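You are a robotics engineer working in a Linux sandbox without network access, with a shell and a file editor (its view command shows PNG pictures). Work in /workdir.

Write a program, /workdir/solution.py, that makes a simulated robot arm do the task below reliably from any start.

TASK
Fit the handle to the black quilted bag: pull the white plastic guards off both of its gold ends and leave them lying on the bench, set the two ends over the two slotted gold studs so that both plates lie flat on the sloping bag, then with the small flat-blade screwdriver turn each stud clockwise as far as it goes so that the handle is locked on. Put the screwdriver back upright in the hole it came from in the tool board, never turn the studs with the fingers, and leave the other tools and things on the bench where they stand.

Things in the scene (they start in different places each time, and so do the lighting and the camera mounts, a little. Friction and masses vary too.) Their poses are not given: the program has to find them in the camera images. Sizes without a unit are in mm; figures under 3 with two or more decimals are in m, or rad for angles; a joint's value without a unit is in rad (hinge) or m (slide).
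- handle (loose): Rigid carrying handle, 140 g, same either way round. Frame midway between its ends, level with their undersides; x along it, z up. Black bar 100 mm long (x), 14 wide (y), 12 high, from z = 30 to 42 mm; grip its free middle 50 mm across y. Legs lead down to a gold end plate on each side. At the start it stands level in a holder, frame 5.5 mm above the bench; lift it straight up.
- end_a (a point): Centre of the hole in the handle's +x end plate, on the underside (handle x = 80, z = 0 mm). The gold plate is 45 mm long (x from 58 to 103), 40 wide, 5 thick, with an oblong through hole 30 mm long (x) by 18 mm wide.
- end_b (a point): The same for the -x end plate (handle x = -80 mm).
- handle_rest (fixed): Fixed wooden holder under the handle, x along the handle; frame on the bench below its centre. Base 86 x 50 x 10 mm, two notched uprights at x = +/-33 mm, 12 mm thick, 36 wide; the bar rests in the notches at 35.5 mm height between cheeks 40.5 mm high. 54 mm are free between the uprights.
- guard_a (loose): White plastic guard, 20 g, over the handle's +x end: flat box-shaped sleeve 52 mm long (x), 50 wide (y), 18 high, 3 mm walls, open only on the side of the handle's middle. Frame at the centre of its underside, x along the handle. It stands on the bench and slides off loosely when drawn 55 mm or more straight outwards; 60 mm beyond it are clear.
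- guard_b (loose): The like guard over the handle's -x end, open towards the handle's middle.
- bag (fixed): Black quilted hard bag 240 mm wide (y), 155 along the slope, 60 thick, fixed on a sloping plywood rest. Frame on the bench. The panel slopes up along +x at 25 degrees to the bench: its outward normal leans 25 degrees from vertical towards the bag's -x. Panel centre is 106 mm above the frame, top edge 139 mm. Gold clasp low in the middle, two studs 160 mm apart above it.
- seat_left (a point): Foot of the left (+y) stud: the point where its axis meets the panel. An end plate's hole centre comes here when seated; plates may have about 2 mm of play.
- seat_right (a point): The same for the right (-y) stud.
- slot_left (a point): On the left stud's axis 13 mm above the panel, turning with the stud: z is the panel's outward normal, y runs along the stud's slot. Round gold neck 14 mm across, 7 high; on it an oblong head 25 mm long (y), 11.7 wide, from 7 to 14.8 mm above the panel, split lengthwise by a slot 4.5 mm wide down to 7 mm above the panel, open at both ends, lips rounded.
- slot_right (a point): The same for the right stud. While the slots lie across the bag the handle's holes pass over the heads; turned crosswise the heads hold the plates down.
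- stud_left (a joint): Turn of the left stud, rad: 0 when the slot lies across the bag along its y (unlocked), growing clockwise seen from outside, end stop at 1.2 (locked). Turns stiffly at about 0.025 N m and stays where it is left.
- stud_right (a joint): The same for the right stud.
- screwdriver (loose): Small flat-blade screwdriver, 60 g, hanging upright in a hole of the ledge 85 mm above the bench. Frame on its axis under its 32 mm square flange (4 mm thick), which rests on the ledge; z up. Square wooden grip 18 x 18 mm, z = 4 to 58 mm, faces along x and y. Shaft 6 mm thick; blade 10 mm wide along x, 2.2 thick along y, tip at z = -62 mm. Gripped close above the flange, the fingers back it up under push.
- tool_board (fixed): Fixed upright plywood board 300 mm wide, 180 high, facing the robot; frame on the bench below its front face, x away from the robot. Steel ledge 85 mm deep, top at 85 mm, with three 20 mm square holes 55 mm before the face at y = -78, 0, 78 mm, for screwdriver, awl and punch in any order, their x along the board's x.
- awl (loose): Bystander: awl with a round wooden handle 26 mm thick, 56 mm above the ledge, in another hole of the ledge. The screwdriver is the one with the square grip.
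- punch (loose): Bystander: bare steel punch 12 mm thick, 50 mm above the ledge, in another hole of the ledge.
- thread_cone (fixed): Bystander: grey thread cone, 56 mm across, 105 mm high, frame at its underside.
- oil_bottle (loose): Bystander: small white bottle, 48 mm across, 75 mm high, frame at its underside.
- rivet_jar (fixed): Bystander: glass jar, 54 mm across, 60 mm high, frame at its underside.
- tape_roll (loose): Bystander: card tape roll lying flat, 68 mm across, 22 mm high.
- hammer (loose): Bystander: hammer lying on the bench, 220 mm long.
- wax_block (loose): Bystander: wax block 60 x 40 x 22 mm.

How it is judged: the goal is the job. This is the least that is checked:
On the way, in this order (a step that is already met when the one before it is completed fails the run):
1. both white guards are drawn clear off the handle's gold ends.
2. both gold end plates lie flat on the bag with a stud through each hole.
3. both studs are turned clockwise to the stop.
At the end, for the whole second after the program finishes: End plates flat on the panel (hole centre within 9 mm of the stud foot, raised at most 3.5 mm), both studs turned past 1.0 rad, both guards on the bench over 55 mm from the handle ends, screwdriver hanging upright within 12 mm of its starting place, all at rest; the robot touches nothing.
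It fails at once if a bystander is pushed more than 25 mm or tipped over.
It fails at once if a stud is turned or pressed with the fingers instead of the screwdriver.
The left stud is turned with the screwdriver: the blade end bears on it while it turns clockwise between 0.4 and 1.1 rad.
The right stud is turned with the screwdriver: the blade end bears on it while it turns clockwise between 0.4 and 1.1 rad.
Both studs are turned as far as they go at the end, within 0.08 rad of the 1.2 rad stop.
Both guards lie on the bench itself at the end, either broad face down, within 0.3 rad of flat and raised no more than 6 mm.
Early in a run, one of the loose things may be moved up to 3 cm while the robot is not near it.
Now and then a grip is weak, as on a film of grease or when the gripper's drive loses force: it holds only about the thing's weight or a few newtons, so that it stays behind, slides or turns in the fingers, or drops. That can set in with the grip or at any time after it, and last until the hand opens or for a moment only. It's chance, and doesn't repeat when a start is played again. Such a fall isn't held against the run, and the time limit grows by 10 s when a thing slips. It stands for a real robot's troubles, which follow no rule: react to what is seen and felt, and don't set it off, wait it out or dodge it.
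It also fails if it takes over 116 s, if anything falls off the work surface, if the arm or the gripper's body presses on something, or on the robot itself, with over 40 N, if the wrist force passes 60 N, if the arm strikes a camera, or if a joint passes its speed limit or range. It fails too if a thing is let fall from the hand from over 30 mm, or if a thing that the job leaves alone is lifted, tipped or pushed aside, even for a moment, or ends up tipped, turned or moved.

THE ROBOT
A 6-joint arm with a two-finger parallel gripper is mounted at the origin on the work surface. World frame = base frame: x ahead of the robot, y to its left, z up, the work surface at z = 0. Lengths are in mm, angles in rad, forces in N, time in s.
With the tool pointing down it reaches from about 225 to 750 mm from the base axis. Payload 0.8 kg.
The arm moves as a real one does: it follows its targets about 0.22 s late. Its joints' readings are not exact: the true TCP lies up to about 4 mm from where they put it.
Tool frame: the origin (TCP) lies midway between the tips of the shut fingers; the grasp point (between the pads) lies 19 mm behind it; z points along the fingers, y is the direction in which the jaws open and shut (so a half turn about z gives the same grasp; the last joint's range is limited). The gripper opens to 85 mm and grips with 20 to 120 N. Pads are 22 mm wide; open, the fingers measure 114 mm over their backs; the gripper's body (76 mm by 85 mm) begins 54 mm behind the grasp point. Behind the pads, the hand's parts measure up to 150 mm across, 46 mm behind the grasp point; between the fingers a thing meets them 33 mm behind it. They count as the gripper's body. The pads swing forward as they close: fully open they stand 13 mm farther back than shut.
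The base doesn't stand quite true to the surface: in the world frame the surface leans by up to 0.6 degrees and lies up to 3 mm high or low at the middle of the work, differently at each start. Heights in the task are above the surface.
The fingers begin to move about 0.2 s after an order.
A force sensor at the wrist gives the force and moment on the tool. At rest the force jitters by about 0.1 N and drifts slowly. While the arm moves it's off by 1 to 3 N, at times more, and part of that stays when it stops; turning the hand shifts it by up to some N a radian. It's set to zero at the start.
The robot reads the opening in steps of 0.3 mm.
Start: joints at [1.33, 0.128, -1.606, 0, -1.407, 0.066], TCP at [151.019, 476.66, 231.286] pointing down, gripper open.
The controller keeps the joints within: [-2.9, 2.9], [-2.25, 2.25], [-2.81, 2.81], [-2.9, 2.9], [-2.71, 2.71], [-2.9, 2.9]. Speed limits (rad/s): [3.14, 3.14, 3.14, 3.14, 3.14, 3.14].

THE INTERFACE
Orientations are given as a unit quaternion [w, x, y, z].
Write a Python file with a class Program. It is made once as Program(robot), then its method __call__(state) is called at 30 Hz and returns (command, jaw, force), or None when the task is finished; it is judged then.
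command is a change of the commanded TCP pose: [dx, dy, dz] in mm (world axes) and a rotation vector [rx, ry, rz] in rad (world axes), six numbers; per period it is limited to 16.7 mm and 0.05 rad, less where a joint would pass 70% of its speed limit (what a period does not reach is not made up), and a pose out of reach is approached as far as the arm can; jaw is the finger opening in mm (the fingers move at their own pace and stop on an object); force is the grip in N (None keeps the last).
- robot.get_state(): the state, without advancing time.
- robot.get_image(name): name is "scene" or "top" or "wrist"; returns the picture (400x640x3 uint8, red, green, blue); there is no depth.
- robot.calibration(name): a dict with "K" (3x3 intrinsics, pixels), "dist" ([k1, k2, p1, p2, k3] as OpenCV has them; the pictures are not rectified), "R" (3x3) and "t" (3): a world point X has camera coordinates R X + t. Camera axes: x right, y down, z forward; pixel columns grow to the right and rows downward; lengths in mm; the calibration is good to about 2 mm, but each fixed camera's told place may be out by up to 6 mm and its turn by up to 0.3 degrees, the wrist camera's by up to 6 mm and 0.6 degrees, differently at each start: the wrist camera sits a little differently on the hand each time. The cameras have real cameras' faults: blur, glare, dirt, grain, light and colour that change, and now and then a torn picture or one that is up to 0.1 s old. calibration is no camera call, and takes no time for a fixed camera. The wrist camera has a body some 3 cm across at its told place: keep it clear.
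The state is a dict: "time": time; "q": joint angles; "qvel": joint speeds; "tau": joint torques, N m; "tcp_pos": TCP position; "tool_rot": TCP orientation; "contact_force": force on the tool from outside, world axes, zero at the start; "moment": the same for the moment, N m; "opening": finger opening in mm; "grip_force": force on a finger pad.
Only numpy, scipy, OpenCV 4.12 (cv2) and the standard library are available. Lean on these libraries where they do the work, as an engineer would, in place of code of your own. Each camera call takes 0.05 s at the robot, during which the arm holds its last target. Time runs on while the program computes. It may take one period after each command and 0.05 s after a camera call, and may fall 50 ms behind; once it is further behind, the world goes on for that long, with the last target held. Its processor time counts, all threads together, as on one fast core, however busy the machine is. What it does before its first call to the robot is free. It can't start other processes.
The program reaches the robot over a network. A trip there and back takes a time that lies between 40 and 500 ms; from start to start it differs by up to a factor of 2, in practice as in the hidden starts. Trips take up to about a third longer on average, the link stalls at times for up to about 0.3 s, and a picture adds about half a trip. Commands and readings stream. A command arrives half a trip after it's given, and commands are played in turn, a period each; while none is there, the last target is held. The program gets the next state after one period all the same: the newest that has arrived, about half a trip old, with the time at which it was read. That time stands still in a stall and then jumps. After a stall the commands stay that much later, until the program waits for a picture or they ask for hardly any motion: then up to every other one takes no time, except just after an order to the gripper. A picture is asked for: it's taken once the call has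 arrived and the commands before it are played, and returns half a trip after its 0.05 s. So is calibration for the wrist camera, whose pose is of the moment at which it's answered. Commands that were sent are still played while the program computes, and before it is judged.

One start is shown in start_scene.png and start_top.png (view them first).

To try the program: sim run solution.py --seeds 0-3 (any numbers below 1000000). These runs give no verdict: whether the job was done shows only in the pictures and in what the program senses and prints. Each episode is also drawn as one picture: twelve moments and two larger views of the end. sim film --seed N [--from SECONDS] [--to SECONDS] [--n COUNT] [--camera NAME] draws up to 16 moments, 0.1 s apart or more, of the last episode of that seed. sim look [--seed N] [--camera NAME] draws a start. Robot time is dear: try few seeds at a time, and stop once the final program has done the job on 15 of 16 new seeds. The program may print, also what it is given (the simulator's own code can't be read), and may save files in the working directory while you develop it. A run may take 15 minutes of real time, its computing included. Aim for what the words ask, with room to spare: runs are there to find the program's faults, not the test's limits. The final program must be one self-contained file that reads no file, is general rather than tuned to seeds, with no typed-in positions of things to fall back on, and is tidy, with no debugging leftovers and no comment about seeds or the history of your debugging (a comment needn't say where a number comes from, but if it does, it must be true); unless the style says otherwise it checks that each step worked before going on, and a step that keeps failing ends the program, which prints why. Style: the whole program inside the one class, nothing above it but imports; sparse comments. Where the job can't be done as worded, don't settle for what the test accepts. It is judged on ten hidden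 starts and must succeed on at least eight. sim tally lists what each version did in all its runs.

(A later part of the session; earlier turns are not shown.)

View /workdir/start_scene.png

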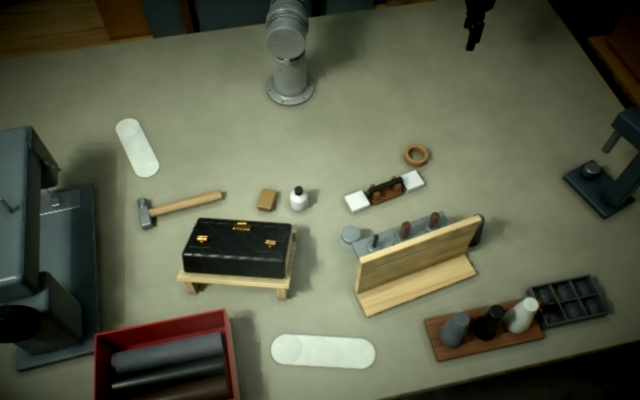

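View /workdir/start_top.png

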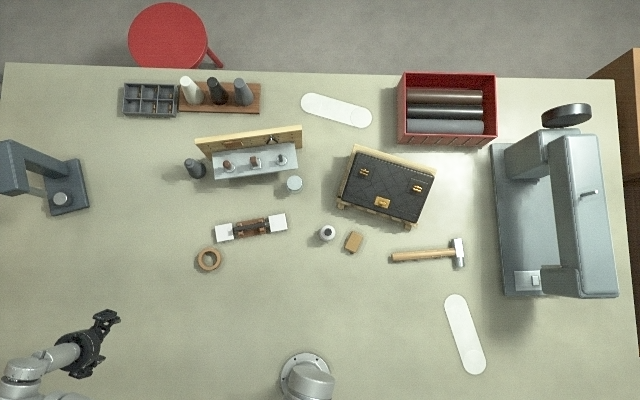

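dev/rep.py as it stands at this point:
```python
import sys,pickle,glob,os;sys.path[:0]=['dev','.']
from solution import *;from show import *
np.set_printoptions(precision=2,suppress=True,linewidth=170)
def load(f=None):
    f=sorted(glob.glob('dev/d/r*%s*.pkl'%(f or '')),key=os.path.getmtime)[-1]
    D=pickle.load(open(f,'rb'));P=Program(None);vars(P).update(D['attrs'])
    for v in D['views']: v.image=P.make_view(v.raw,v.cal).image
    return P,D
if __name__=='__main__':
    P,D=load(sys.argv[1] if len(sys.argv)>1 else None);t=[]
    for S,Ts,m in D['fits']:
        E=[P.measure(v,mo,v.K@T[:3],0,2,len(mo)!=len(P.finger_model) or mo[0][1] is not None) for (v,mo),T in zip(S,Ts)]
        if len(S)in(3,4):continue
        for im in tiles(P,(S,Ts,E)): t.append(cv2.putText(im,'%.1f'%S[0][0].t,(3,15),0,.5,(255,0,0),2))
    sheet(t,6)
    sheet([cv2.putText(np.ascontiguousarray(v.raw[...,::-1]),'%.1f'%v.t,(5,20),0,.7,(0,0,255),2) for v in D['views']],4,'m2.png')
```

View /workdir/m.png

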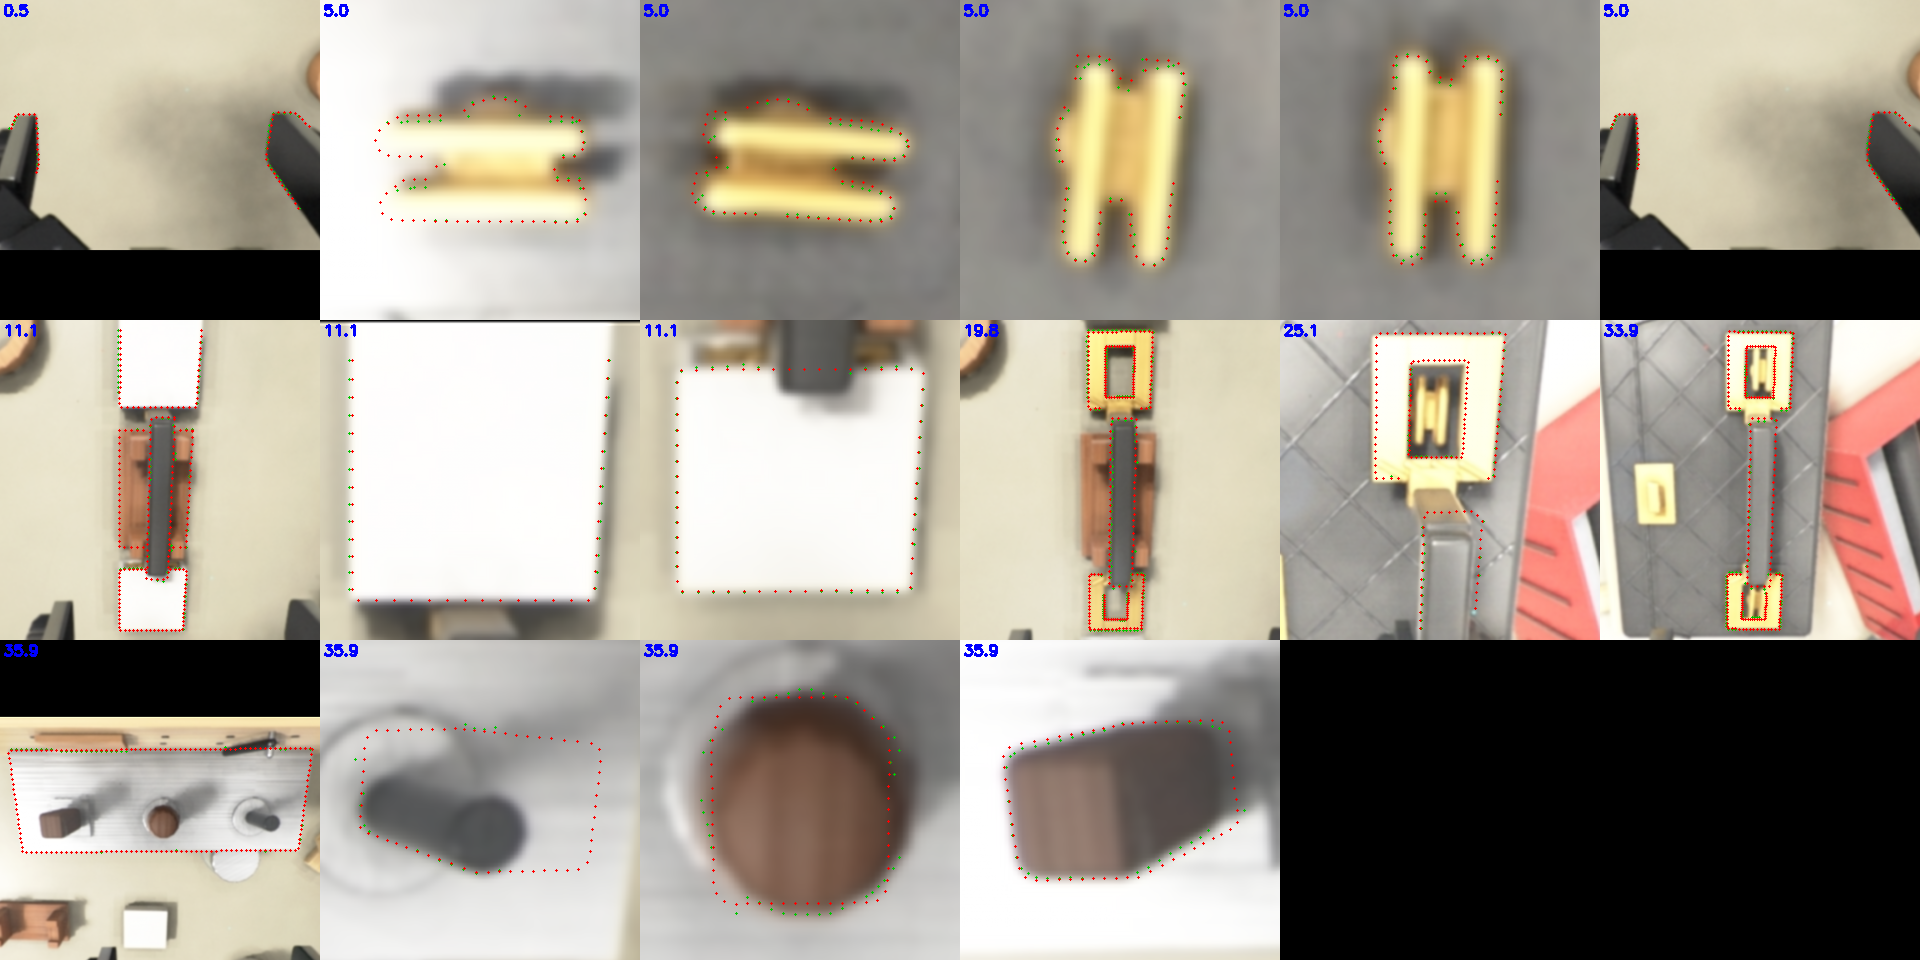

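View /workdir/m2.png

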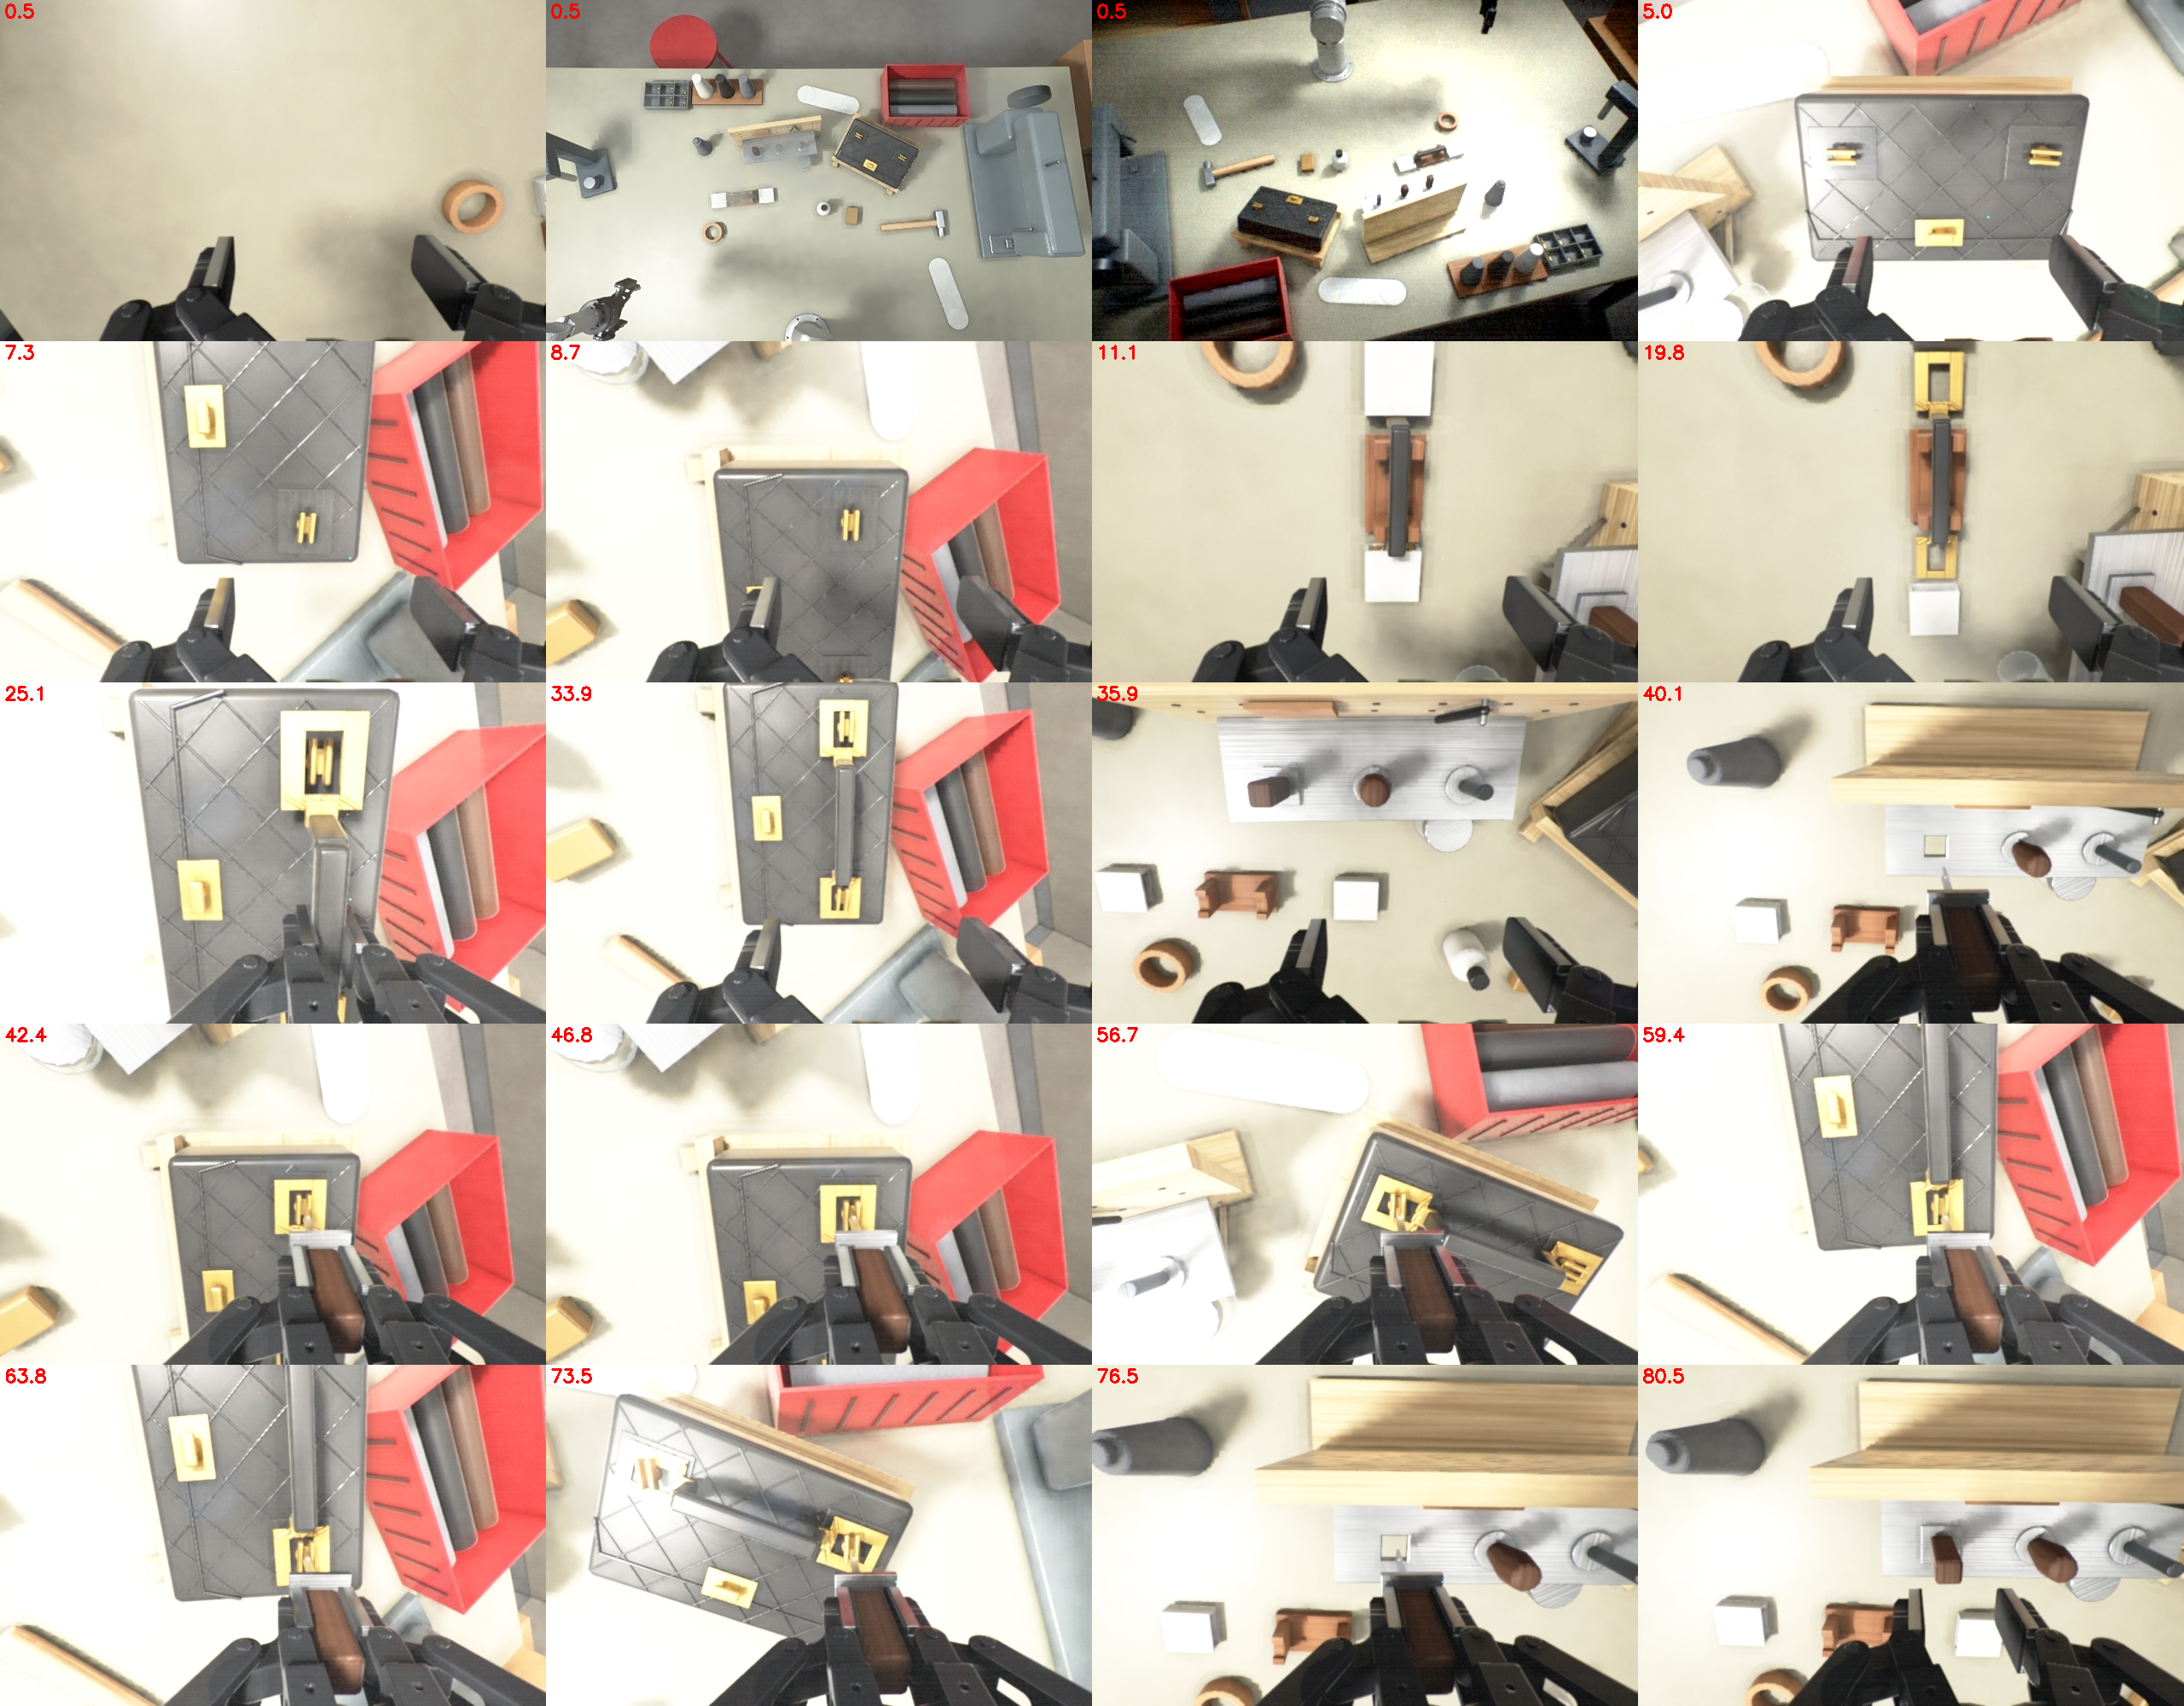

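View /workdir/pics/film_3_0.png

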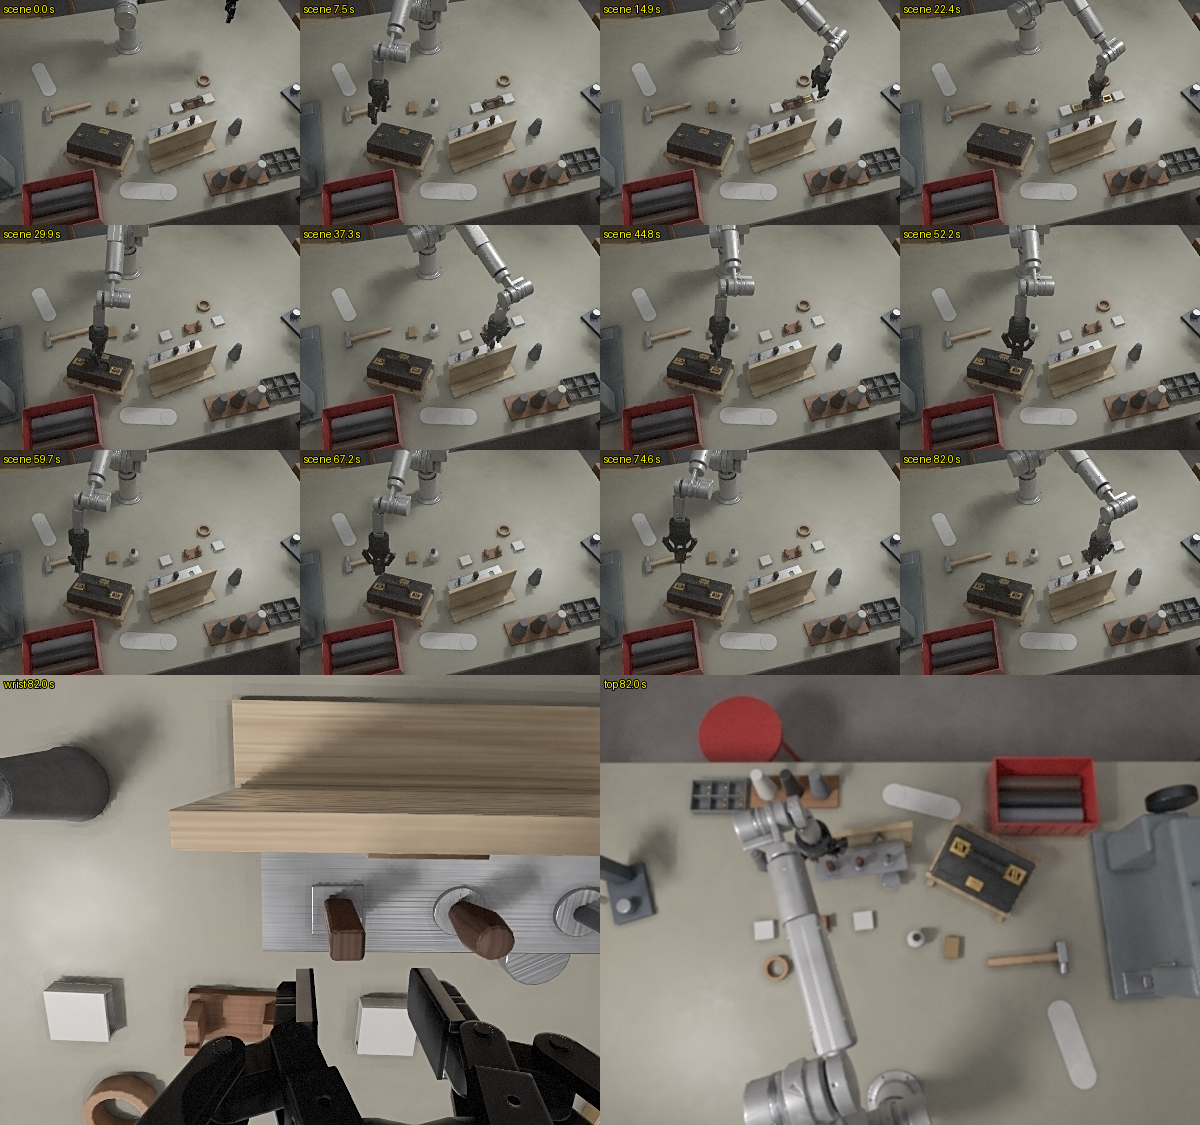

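```bash
cd /workdir; cat > dev/t4.py <<'E'
from rep import *
P,D=load()
V=D['views']
def cr(v,x,y,w): return cv2.resize(v.raw[y-w:y+w,x-w:x+w,::-1],(480,480),interpolation=cv2.INTER_CUBIC)
t=[cr(V[i],385,300,100) for i in (11,12,14,18)]+[cr(V[i],365,235,35) for i in (11,12,13,14,15,16,17,18)]
sheet(t,4)
for st,T,j in D['log']:
    if 47<st['time']<56 and round(st['time']*120)%5==0:
        R=Rotation.from_quat(st['tool_rot'],scalar_first=True).as_matrix()
        a=lambda R:np.pi/2-np.arctan2(*(P.bag[:3,:3].T@R)[1::-1,0])
        print('%.2f %.3f %.3f'%(st['time'],a(T[:3,:3]),a(R)),R.T@st['contact_force'],(R.T@st['moment']).round(3)[2],P.bag[:3,:3].T@(st['tcp_pos']-T[:3,3]))
E
python3 dev/t4.py
```

View /workdir/m.png

```text
47.04 0.051 0.011 [-0.29 -1.62 -6.73] 0.001 [ 0.45  0.12 -0.72]
47.12 0.131 0.011 [-0.36 -1.75 -6.8 ] -0.01 [ 0.47  0.17 -0.92]
47.46 0.461 0.042 [-0.06 -0.3  -5.49] 0.003 [ 0.56  0.12 -0.91]
47.54 0.491 0.086 [ 0.08 -0.27 -3.43] -0.014 [ 0.58  0.13 -0.86]
47.58 0.551 0.114 [-0.33  0.06 -3.81] 0.014 [ 0.59  0.11 -0.85]
48.00 0.911 0.468 [ 0.01  0.11 -3.44] -0.02 [ 0.41  0.02 -0.86]
48.17 1.061 0.617 [-0.2   0.99 -2.15] -0.024 [ 0.44 -0.05 -0.87]
48.25 1.148 0.692 [-0.29  1.24 -2.44] -0.038 [ 0.46 -0.05 -0.86]
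48.33 1.189 0.767 [ 0.53  1.29 -2.88] -0.025 [ 0.48 -0.11 -0.85]
48.38 1.201 0.805 [ 0.64  0.81 -2.97] -0.036 [ 0.5  -0.13 -0.85]
48.50 1.215 0.917 [ 0.05  1.31 -3.31] -0.026 [ 0.5  -0.19 -0.86]
48.96 1.300 1.203 [ 0.7   1.73 -3.03] -0.025 [ 0.57 -0.32 -0.85]
49.00 1.300 1.218 [ 1.01  2.22 -3.32] -0.015 [ 0.57 -0.31 -0.84]
49.33 1.312 1.293 [1.35 1.28 1.47] -0.021 [ 0.5  -0.41 -0.74]
49.38 1.337 1.295 [1.45 1.4  1.7 ] -0.018 [ 0.46 -0.43 -0.7 ]
49.46 1.350 1.298 [1.37 1.7  1.83] -0.023 [ 0.38 -0.47 -0.54]
49.50 1.350 1.299 [1.34 1.86 1.85] -0.021 [ 0.34 -0.5  -0.45]
49.67 1.350 1.301 [1.26 2.06 1.95] -0.023 [ 0.28 -0.55 -0.17]
49.75 1.350 1.309 [1.44 2.49 1.46] -0.024 [ 0.25 -0.54 -0.12]
50.25 1.400 1.350 [1.71 3.41 1.8 ] -0.02 [ 0.19 -0.48 -0.01]
51.12 1.450 1.400 [1.8 5.6 1.7] -0.023 [ 0.15 -0.28  0.04]
51.33 1.453 1.415 [2.11 5.41 1.9 ] -0.02 [ 0.14 -0.25  0.02]
51.79 1.500 1.449 [2.44 5.58 1.72] -0.023 [ 0.13 -0.28  0.02]
51.92 1.500 1.450 [2.31 5.6  1.71] -0.005 [ 0.12 -0.27  0.03]
52.04 1.500 1.455 [2.21 5.75 1.8 ] -0.025 [ 0.14 -0.25  0.03]
52.46 1.538 1.498 [2.36 5.94 1.44] -0.015 [ 0.11 -0.25  0.03]
52.50 1.547 1.499 [2.37 5.9  1.62] -0.023 [ 0.09 -0.29  0.01]
52.58 1.550 1.499 [2.4  5.81 1.59] -0.034 [ 0.1  -0.27  0.01]
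52.62 1.550 1.500 [2.4  5.88 1.56] -0.014 [ 0.11 -0.27  0.01]
52.71 1.550 1.500 [2.44 5.88 1.67] -0.026 [ 0.09 -0.28  0.01]
52.88 1.553 1.519 [2.62 5.73 1.19] -0.043 [ 0.06 -0.33  0.  ]
53.25 1.597 1.548 [3.   6.19 1.15] -0.049 [ 0.03 -0.32  0.01]
53.29 1.600 1.549 [2.96 6.11 1.29] -0.058 [ 0.03 -0.34  0.01]
53.50 1.600 1.551 [2.73 6.25 1.22] -0.067 [ 0.03 -0.34  0.01]
53.54 1.600 1.554 [2.92 6.37 1.37] -0.071 [ 0.05 -0.35  0.03]
53.62 1.603 1.568 [2.82 6.29 1.43] -0.07 [ 0.02 -0.36  0.02]
53.96 1.625 1.597 [3.   6.89 1.23] -0.1 [-0.05 -0.42 -0.01]
54.08 1.650 1.599 [3.06 6.74 1.28] -0.099 [-0.03 -0.39  0.  ]
54.17 1.650 1.599 [3.07 6.93 1.19] -0.083 [-0.03 -0.42  0.01]
54.25 1.650 1.601 [3.12 6.76 0.93] -0.105 [-0.05 -0.4   0.  ]
54.38 1.649 1.618 [2.98 6.46 0.92] -0.117 [-0.1  -0.42 -0.02]
54.96 1.457 1.649 [3.39 6.63 0.79] -0.148 [-0.07 -0.44  0.02]
55.08 1.329 1.646 [3.23 6.66 0.83] -0.144 [-0.1  -0.42 -0.  ]
55.17 1.243 1.632 [3.38 6.64 1.26] -0.123 [-0.08 -0.44  0.02]
55.25 1.210 1.601 [3.02 6.13 0.76] -0.09 [-0.11 -0.42 -0.02]
55.33 1.201 1.550 [3.69 6.03 0.84] -0.044 [-0.08 -0.4   0.01]
55.42 1.200 1.485 [2.9  4.97 1.13] -0.022 [-0.08 -0.32 -0.76]
55.50 1.200 1.412 [2.46 4.73 0.6 ] -0.002 [-0.14 -0.1  -1.73]
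55.67 1.200 1.280 [1.62 4.25 0.77] -0.01 [ -0.31   0.39 -12.12]
55.79 1.200 1.229 [0.81 3.92 1.21] -0.009 [ -0.38   0.58 -17.13]
55.83 1.200 1.220 [0.39 3.25 1.33] -0.019 [ -0.37   0.61 -17.32]
55.96 1.200 1.206 [0.08 3.37 1.45] -0.004 [ -0.5    0.55 -15.42]
```

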